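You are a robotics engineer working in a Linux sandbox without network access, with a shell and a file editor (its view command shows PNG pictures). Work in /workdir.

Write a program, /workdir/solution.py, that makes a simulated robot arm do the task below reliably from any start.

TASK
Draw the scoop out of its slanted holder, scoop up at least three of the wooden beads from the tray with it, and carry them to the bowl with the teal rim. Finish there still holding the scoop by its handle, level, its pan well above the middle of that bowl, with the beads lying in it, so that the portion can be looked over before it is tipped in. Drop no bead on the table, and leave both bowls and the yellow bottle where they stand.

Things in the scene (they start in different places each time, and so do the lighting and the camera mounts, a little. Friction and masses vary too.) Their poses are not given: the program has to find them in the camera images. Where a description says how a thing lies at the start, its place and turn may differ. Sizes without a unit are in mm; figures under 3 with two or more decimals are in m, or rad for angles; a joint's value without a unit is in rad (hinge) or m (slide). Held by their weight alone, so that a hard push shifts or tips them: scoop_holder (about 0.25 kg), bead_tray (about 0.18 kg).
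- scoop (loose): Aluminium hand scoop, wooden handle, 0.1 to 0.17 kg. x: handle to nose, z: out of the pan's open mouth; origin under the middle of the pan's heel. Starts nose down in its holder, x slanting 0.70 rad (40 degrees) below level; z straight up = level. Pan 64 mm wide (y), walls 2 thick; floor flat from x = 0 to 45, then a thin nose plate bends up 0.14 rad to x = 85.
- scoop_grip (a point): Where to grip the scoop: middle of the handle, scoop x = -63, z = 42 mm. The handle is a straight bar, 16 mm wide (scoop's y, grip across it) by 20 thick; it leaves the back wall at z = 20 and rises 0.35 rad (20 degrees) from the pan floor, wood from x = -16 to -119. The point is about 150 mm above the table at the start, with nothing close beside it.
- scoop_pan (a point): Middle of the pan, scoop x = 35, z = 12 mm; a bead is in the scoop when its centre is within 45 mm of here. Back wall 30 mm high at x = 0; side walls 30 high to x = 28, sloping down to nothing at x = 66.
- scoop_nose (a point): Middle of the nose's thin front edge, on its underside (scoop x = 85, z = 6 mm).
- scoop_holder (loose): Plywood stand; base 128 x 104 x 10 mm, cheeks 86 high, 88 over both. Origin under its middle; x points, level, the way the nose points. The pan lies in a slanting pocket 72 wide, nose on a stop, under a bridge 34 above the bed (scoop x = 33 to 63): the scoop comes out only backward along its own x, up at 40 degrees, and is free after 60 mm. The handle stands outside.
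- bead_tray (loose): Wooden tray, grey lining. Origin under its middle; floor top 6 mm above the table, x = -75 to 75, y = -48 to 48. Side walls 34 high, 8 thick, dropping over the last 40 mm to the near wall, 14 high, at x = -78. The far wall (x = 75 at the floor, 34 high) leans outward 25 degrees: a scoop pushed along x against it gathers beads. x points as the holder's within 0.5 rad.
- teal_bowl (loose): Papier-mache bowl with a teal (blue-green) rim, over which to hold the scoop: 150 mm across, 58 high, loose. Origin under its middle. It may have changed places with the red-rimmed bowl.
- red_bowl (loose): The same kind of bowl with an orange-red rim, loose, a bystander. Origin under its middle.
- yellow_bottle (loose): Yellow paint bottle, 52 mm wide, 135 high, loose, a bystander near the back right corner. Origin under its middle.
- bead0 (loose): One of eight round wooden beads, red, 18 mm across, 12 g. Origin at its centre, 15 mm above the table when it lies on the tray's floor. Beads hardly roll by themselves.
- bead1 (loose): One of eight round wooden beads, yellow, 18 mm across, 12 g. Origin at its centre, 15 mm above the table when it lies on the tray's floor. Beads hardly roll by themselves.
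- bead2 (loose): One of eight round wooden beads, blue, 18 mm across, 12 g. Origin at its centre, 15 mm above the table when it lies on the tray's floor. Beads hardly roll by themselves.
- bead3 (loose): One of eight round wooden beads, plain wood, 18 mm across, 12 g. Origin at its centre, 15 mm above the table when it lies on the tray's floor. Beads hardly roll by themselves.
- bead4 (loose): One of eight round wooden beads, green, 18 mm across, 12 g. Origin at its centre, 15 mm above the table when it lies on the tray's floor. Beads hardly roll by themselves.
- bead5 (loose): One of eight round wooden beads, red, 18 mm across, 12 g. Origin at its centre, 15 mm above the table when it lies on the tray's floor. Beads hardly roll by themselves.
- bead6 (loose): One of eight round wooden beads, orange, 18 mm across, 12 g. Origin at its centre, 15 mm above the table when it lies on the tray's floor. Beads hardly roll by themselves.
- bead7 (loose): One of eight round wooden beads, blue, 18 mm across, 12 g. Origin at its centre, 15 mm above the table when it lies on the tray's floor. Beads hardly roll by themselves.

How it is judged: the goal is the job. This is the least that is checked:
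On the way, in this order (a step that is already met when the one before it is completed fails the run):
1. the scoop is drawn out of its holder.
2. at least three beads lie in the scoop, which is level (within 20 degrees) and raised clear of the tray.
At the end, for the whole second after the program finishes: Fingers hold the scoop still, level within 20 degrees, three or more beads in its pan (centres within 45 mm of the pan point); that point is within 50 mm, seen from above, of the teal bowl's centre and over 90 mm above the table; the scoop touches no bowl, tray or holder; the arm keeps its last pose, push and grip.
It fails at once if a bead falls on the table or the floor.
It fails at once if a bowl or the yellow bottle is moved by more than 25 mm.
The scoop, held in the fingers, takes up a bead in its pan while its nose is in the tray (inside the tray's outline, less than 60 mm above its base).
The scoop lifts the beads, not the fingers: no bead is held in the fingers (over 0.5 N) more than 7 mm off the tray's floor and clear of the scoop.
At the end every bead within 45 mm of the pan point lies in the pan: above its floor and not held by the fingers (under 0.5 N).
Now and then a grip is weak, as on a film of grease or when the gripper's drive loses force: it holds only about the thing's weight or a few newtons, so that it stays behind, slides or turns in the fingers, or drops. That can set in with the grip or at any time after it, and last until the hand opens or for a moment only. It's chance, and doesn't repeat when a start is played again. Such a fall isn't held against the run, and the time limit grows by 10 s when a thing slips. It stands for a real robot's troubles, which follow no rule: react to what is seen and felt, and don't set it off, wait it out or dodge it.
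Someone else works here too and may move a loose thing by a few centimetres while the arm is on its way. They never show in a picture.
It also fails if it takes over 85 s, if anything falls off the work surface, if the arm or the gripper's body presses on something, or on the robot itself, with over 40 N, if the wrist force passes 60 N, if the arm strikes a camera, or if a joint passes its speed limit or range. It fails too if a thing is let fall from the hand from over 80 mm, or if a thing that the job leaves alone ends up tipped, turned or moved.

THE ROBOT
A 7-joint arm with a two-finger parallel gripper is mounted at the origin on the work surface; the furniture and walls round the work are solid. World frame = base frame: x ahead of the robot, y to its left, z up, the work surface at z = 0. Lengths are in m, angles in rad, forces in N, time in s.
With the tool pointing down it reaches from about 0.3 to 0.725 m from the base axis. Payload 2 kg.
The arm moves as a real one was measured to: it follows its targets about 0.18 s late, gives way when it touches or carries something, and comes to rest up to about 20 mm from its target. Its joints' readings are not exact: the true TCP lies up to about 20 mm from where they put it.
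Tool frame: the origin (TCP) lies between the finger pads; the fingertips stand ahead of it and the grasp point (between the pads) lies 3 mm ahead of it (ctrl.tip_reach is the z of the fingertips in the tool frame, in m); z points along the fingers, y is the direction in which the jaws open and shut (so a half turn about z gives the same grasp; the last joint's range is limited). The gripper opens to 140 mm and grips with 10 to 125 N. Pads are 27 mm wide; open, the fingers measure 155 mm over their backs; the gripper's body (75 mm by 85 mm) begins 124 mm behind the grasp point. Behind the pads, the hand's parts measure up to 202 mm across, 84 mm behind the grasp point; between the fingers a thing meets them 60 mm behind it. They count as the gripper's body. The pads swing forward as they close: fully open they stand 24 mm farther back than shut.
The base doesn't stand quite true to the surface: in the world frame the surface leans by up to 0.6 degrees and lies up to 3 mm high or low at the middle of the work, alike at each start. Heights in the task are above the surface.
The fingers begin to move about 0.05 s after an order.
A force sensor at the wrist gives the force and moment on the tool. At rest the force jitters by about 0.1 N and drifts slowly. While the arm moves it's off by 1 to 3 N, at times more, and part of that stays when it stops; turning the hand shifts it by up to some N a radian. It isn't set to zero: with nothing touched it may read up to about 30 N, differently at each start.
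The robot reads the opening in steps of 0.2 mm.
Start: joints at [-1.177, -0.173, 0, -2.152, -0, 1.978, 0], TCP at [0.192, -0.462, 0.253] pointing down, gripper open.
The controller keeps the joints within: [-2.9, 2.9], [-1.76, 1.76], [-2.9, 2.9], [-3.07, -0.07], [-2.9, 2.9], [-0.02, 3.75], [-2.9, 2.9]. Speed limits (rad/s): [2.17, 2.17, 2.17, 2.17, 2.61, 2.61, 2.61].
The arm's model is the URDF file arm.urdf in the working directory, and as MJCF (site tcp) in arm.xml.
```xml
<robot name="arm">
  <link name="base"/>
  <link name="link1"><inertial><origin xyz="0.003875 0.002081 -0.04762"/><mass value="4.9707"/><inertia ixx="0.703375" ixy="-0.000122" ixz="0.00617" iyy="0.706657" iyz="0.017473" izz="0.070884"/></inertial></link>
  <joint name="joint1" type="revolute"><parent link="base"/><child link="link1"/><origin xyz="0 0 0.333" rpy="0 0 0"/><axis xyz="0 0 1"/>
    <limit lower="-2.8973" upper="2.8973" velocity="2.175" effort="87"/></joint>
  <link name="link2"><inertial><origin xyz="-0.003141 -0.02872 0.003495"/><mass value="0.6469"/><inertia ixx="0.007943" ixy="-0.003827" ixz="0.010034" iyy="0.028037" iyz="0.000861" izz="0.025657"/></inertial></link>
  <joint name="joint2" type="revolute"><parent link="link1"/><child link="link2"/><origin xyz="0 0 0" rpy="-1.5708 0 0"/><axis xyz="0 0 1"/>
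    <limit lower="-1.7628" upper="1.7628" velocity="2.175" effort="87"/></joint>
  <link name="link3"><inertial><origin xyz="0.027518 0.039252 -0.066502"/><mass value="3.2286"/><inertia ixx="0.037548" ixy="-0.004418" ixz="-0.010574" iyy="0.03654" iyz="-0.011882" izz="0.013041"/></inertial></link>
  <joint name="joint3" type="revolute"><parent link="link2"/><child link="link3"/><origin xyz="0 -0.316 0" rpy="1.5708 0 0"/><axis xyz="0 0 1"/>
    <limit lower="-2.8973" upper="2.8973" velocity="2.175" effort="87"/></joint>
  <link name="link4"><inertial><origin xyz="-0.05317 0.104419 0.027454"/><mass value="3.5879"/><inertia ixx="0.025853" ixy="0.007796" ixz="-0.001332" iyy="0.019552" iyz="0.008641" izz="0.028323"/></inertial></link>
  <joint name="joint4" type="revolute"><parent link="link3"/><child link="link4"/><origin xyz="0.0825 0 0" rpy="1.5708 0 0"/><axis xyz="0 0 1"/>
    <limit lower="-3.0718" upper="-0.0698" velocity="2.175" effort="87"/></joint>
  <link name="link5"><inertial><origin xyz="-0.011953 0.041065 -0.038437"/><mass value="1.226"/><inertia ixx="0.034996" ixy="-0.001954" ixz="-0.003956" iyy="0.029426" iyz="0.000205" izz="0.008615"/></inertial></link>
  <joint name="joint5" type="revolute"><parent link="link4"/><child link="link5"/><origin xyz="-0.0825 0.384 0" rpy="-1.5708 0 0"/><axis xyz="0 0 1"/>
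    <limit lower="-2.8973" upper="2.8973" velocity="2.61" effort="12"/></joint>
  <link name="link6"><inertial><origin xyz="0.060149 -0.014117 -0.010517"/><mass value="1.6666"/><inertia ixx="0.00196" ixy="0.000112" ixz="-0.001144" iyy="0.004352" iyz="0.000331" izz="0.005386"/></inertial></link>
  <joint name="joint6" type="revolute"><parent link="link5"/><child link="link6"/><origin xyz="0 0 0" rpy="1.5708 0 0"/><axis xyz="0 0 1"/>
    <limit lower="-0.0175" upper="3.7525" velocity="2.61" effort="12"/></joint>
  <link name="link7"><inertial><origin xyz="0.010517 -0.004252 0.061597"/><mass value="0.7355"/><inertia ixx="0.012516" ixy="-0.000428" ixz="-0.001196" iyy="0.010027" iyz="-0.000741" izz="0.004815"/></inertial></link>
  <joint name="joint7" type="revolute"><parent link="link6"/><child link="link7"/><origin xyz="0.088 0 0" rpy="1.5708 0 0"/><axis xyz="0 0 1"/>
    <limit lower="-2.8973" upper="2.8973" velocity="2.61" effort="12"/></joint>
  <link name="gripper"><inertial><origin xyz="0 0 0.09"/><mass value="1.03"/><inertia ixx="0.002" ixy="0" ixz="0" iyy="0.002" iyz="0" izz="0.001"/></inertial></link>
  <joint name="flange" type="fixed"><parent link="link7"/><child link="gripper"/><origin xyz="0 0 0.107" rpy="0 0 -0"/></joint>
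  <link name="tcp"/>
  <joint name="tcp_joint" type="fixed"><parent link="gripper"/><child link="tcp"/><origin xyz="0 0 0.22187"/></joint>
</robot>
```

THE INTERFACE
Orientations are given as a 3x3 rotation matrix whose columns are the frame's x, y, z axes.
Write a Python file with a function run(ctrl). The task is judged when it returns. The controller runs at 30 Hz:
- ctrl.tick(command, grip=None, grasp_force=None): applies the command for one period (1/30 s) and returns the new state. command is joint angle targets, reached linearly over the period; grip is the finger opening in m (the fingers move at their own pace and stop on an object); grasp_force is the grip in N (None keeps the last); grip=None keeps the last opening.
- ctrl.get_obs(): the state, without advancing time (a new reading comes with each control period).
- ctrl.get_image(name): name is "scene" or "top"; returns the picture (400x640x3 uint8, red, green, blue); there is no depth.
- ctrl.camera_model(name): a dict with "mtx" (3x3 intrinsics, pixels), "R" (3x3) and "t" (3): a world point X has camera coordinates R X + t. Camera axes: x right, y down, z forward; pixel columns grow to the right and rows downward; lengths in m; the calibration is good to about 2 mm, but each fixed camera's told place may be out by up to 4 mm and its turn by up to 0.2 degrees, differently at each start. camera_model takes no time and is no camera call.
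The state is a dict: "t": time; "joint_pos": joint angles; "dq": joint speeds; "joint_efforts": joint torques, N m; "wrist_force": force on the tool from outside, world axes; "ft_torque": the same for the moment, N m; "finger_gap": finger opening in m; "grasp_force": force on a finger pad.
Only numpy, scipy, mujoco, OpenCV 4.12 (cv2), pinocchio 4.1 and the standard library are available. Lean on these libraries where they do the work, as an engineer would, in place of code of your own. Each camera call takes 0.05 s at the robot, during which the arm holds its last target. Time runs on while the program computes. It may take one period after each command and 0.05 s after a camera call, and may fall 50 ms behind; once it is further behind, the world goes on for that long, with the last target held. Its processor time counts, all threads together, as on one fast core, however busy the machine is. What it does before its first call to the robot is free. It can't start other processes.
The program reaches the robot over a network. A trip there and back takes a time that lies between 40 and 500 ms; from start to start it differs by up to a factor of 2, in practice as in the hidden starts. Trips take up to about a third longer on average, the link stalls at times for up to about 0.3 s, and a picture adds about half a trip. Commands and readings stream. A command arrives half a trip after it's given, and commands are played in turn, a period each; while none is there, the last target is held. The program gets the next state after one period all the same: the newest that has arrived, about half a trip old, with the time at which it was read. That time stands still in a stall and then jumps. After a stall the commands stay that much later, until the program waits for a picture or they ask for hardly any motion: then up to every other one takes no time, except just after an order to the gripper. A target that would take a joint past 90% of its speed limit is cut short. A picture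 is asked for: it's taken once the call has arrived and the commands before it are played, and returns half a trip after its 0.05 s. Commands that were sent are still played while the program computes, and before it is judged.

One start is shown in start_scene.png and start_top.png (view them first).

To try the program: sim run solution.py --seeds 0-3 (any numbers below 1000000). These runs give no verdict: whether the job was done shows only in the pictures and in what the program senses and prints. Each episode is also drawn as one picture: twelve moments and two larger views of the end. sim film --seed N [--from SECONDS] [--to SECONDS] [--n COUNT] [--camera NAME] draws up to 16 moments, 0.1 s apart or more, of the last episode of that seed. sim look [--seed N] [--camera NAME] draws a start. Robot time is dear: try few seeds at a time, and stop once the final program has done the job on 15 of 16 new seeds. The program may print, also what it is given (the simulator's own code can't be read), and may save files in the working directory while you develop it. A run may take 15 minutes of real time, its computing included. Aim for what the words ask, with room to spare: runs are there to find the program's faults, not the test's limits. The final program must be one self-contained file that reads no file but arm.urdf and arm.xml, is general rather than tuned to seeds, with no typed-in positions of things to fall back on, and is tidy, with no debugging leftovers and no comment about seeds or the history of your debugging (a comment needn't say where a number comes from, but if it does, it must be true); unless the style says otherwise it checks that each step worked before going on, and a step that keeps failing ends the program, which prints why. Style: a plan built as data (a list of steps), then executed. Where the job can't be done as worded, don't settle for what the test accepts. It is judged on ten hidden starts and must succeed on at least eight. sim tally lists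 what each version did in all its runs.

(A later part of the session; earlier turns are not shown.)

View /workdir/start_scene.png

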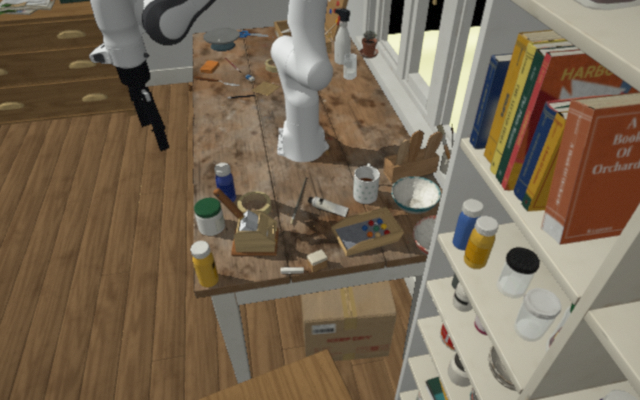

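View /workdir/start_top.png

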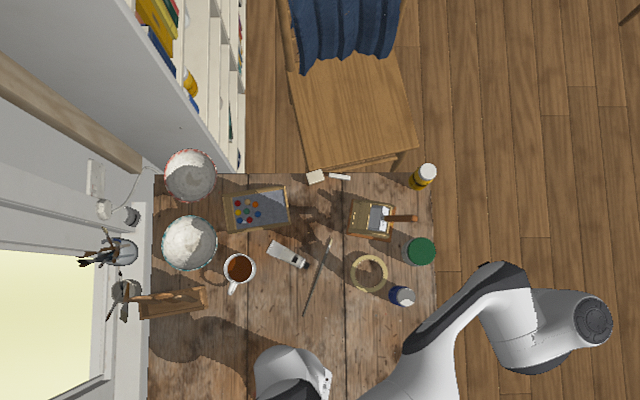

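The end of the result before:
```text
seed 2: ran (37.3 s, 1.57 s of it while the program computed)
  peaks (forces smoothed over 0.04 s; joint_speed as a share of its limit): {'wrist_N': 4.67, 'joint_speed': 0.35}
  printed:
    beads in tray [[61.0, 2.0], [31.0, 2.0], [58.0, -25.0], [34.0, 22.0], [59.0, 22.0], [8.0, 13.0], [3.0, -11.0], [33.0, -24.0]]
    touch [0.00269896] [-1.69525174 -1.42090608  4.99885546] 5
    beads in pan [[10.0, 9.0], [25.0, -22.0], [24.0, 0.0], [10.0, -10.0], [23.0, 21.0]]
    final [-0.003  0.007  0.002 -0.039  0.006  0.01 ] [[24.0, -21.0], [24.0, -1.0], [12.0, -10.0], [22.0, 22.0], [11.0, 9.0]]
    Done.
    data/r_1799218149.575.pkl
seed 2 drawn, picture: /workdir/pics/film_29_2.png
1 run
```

```bash
cd /workdir; export OPENBLAS_NUM_THREADS=1; python dev/show.py 2
```

View /tmp/a.png

View /tmp/b.png

View /workdir/pics/film_29_2.png

```text
survey 0.0 | sight the hand 0.9 | approach 4.3 | straddle 6.4 | grip 9.2 | draw 10.5 | sight the tray 13.5 | lower 16.3 | touch down 18.6 | stroke 21.7 | lift 27.1 | carry 31.0 | present 34.0
  0.5 survey           holder:0.98 scoop:0.95 tray:0.87 hand [0. 0. 0.] scoop [-3.7  1.   0.6 -0.7  1.7 27.6] play [ 0.6 -0.1  0.6  0.4 -5.3 -0.1]
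  3.9 sight the hand   holder:0.98 scoop:0.97 left:0.97 right:0.94 hand [ 3.4 13.5 -0.6] scoop [-0.1 -0.7 -0.1  1.2 -0.5 -2.2] play [ 0.7  0.1  0.6  0.5 -7.3 -1.5]
  6.4 approach         holder:0.97 scoop:0.97 left:0.00 right:0.95 hand [ 0.1  0.7 -0.7] scoop [ 0.2 -0.  -0.1  1.5  0.3  0.1] play [ 0.7  0.1  0.5  0.8 -8.7 -1.5]
  8.4 straddle         holder:0.97 scoop:0.92 left:0.00 right:1.00 hand [-0.3  0.1 -0. ] scoop [-0.1 -0.  -0.2  0.8  0.2  0.5] play [ 0.7  0.1  0.5  0.8 -9.5 -1.7]
 13.5 draw             scoop:0.50 left:0.00 right:1.00 hand [-1.1  0.6 -1.3] scoop [-0.9  2.3  0.8  7.5  1.7 -3.9] play [-0.4  0.   1.6  1.2 -3.1  0.6]
 15.9 sight the tray   scoop:0.93 left:0.69 right:0.78 tray:0.87 hand [ 0.8 -0.4  0.5] scoop [ 2.  -1.5  2.3  4.7 -3.3 -7.9] play [-0.9 -0.2  2.6 -1.1 -5.2 -3.2]
 18.6 lower            scoop:0.79 left:0.86 right:1.00 tray:0.73 hand [-0.5  0.2  0. ] scoop [-0.6  0.1 -0.2 -2.2  2.4 -0.7] play [-0.9 -0.2  2.7 -0.2 -1.7 -3.4]
 30.4 lift             scoop:0.76 left:0.70 right:0.84 hand [ 1.1 -1.   1.1] scoop [ 1.1 -0.8  0.9 -2.2 -0.2  0.2] play [-0.5 -0.2  2.8  0.4  3.9 -2.5]
 35.1 present          scoop:0.50 left:0.90 right:0.88 hand [-0.2 -0.1 -0. ] scoop [-0.2 -0.5 -0.6 -6.5  0.4  0.4] play [-0.7 -0.2  3.2  0.2  9.8 -2.7]
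```

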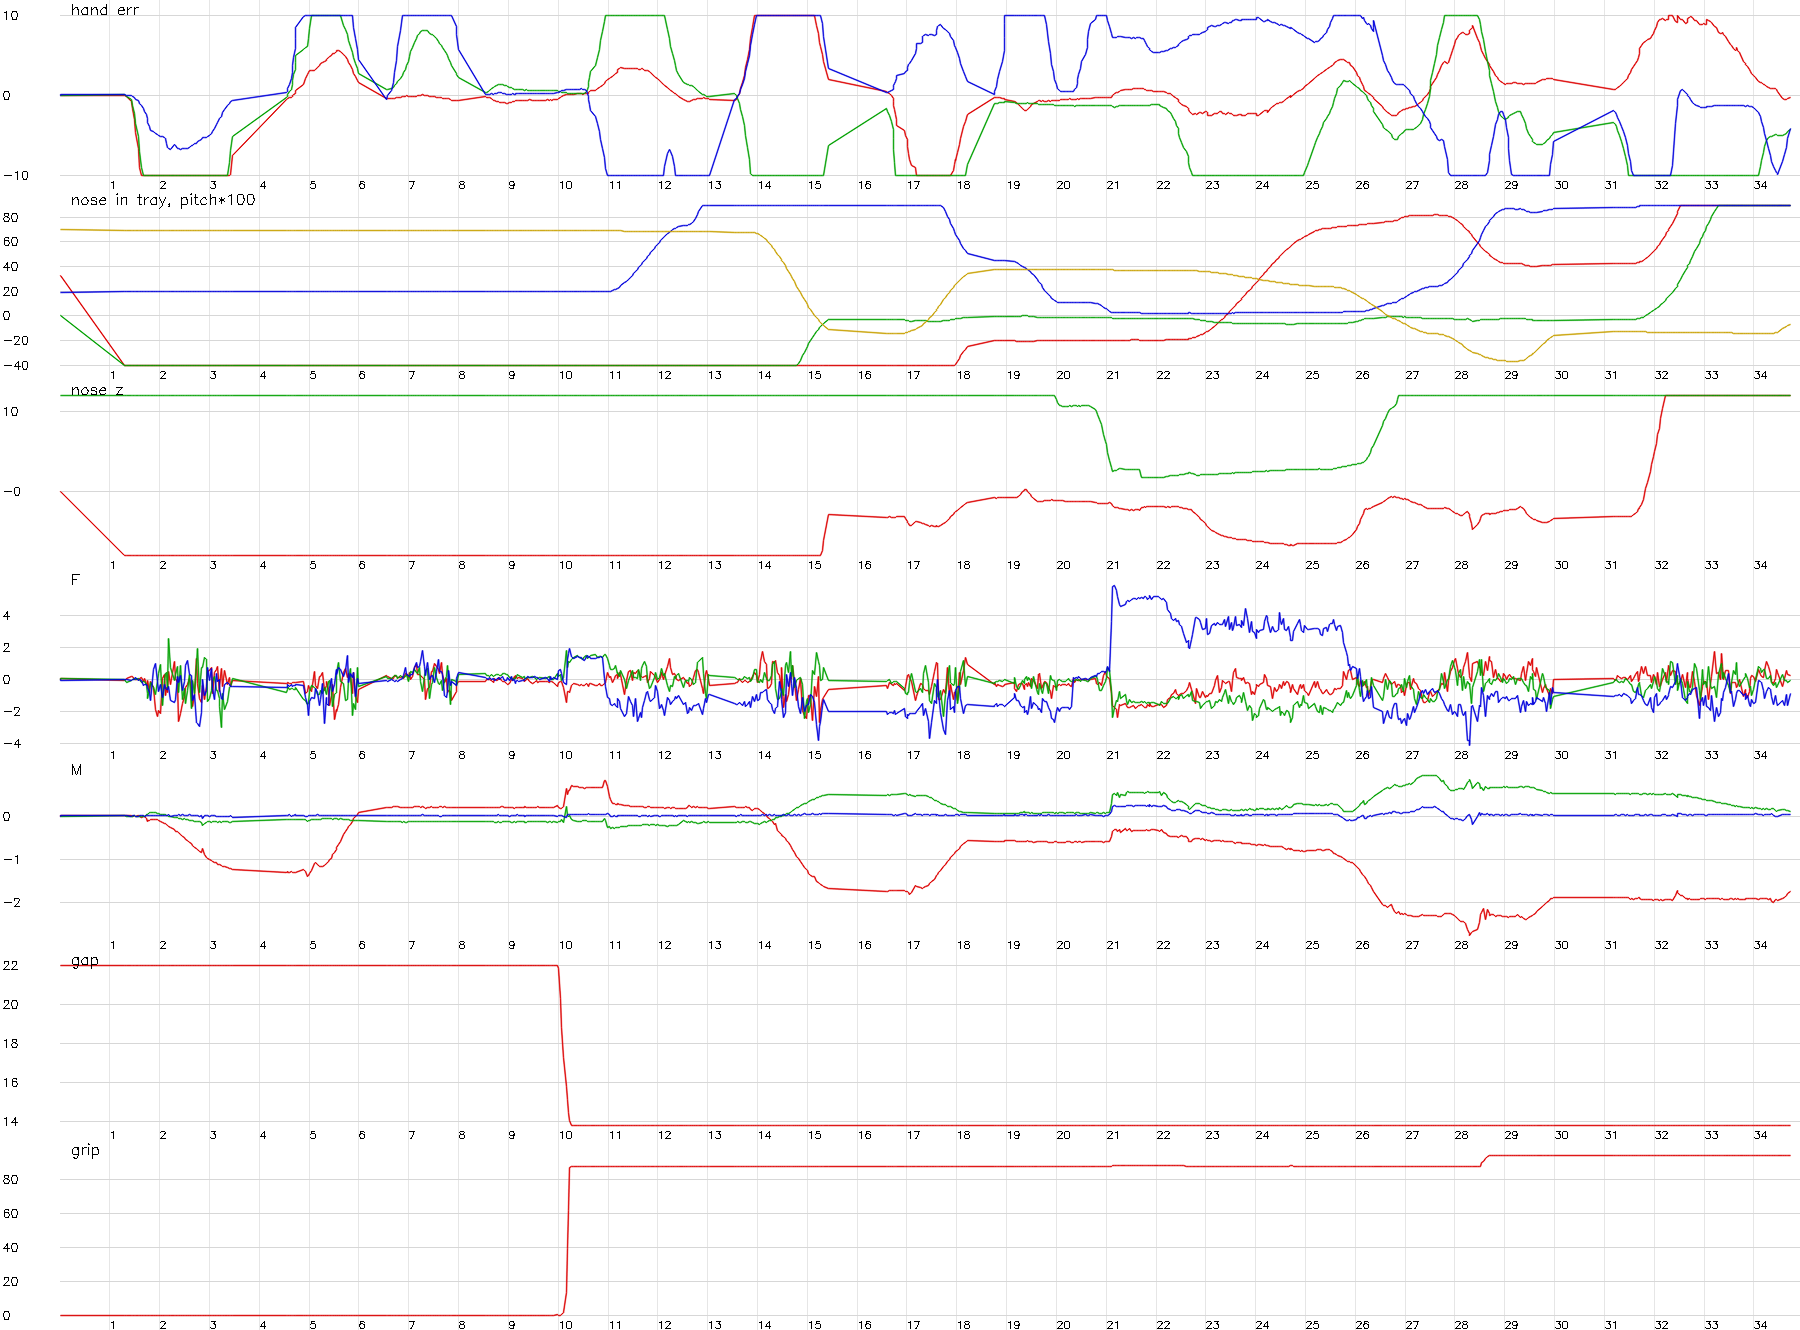

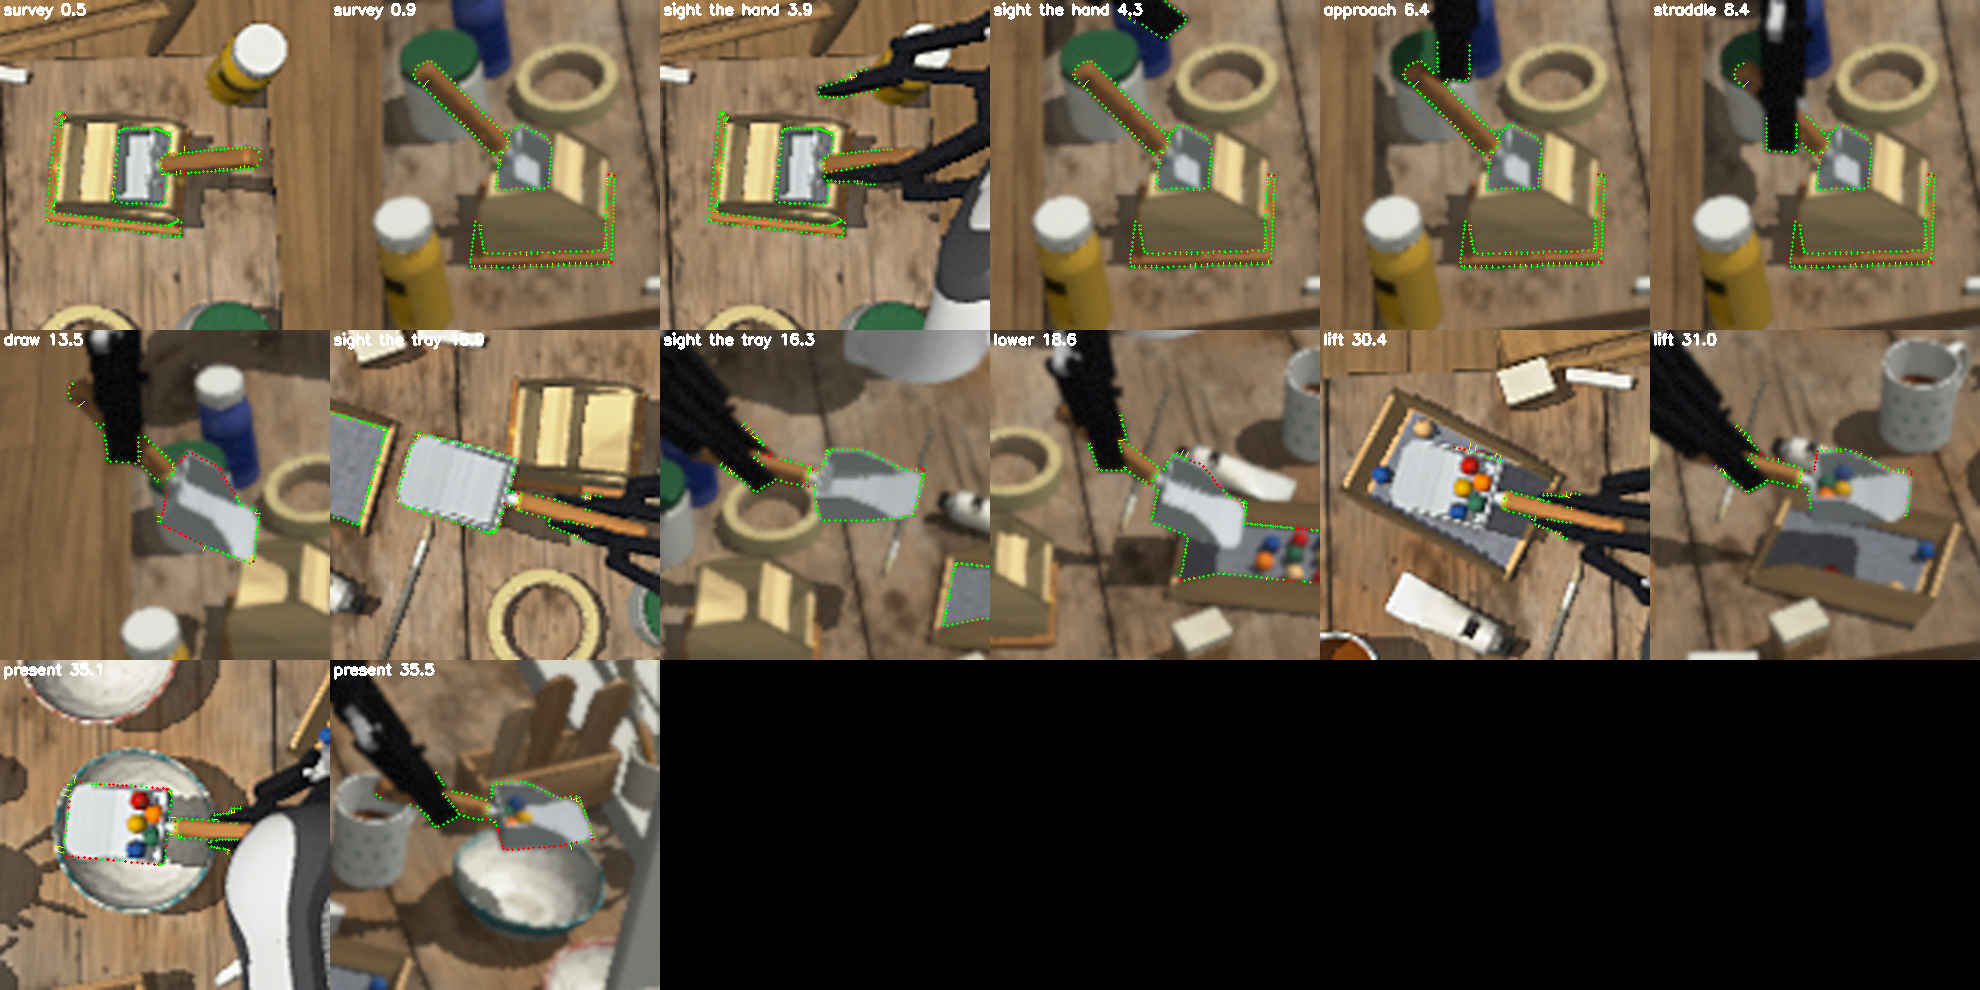

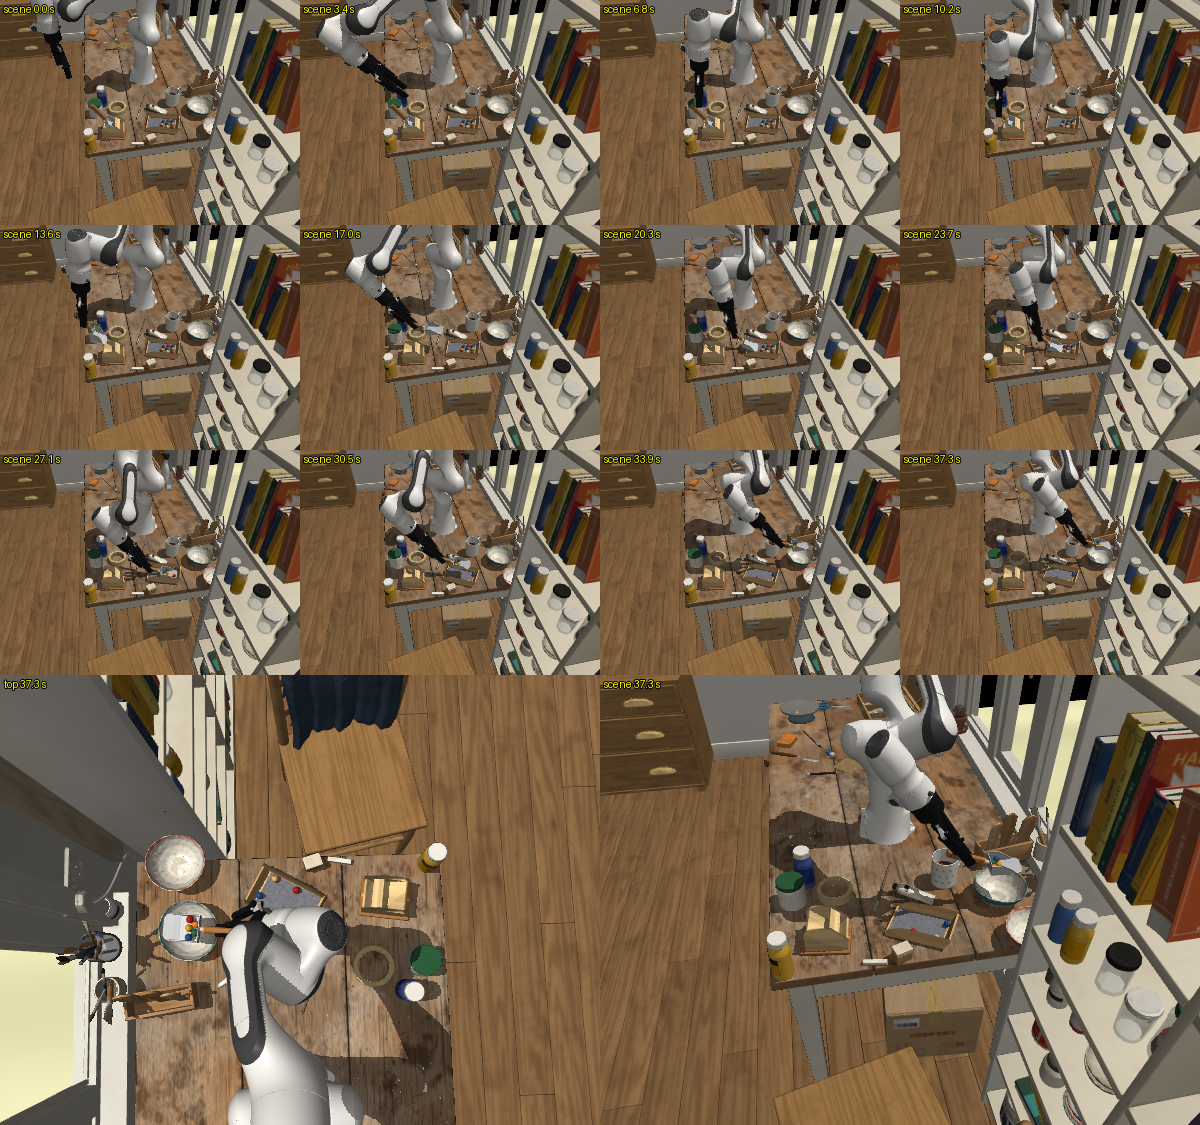

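```bash
cd /workdir; export OPENBLAS_NUM_THREADS=1; sim film --seed 2 --from 22 --to 29.5 --n 16 --camera scene; python dev/show.py 2 20 30 >/dev/null; ls -t pics | head -1; python -c "
import cv2,glob,os
f=max(glob.glob('pics/*'),key=os.path.getmtime); im=cv2.imread(f); print(im.shape)"
```

View /tmp/a.png

```text
picture: /workdir/pics/part_0_2.png
part_0_2.png
(900, 1200, 3)
```

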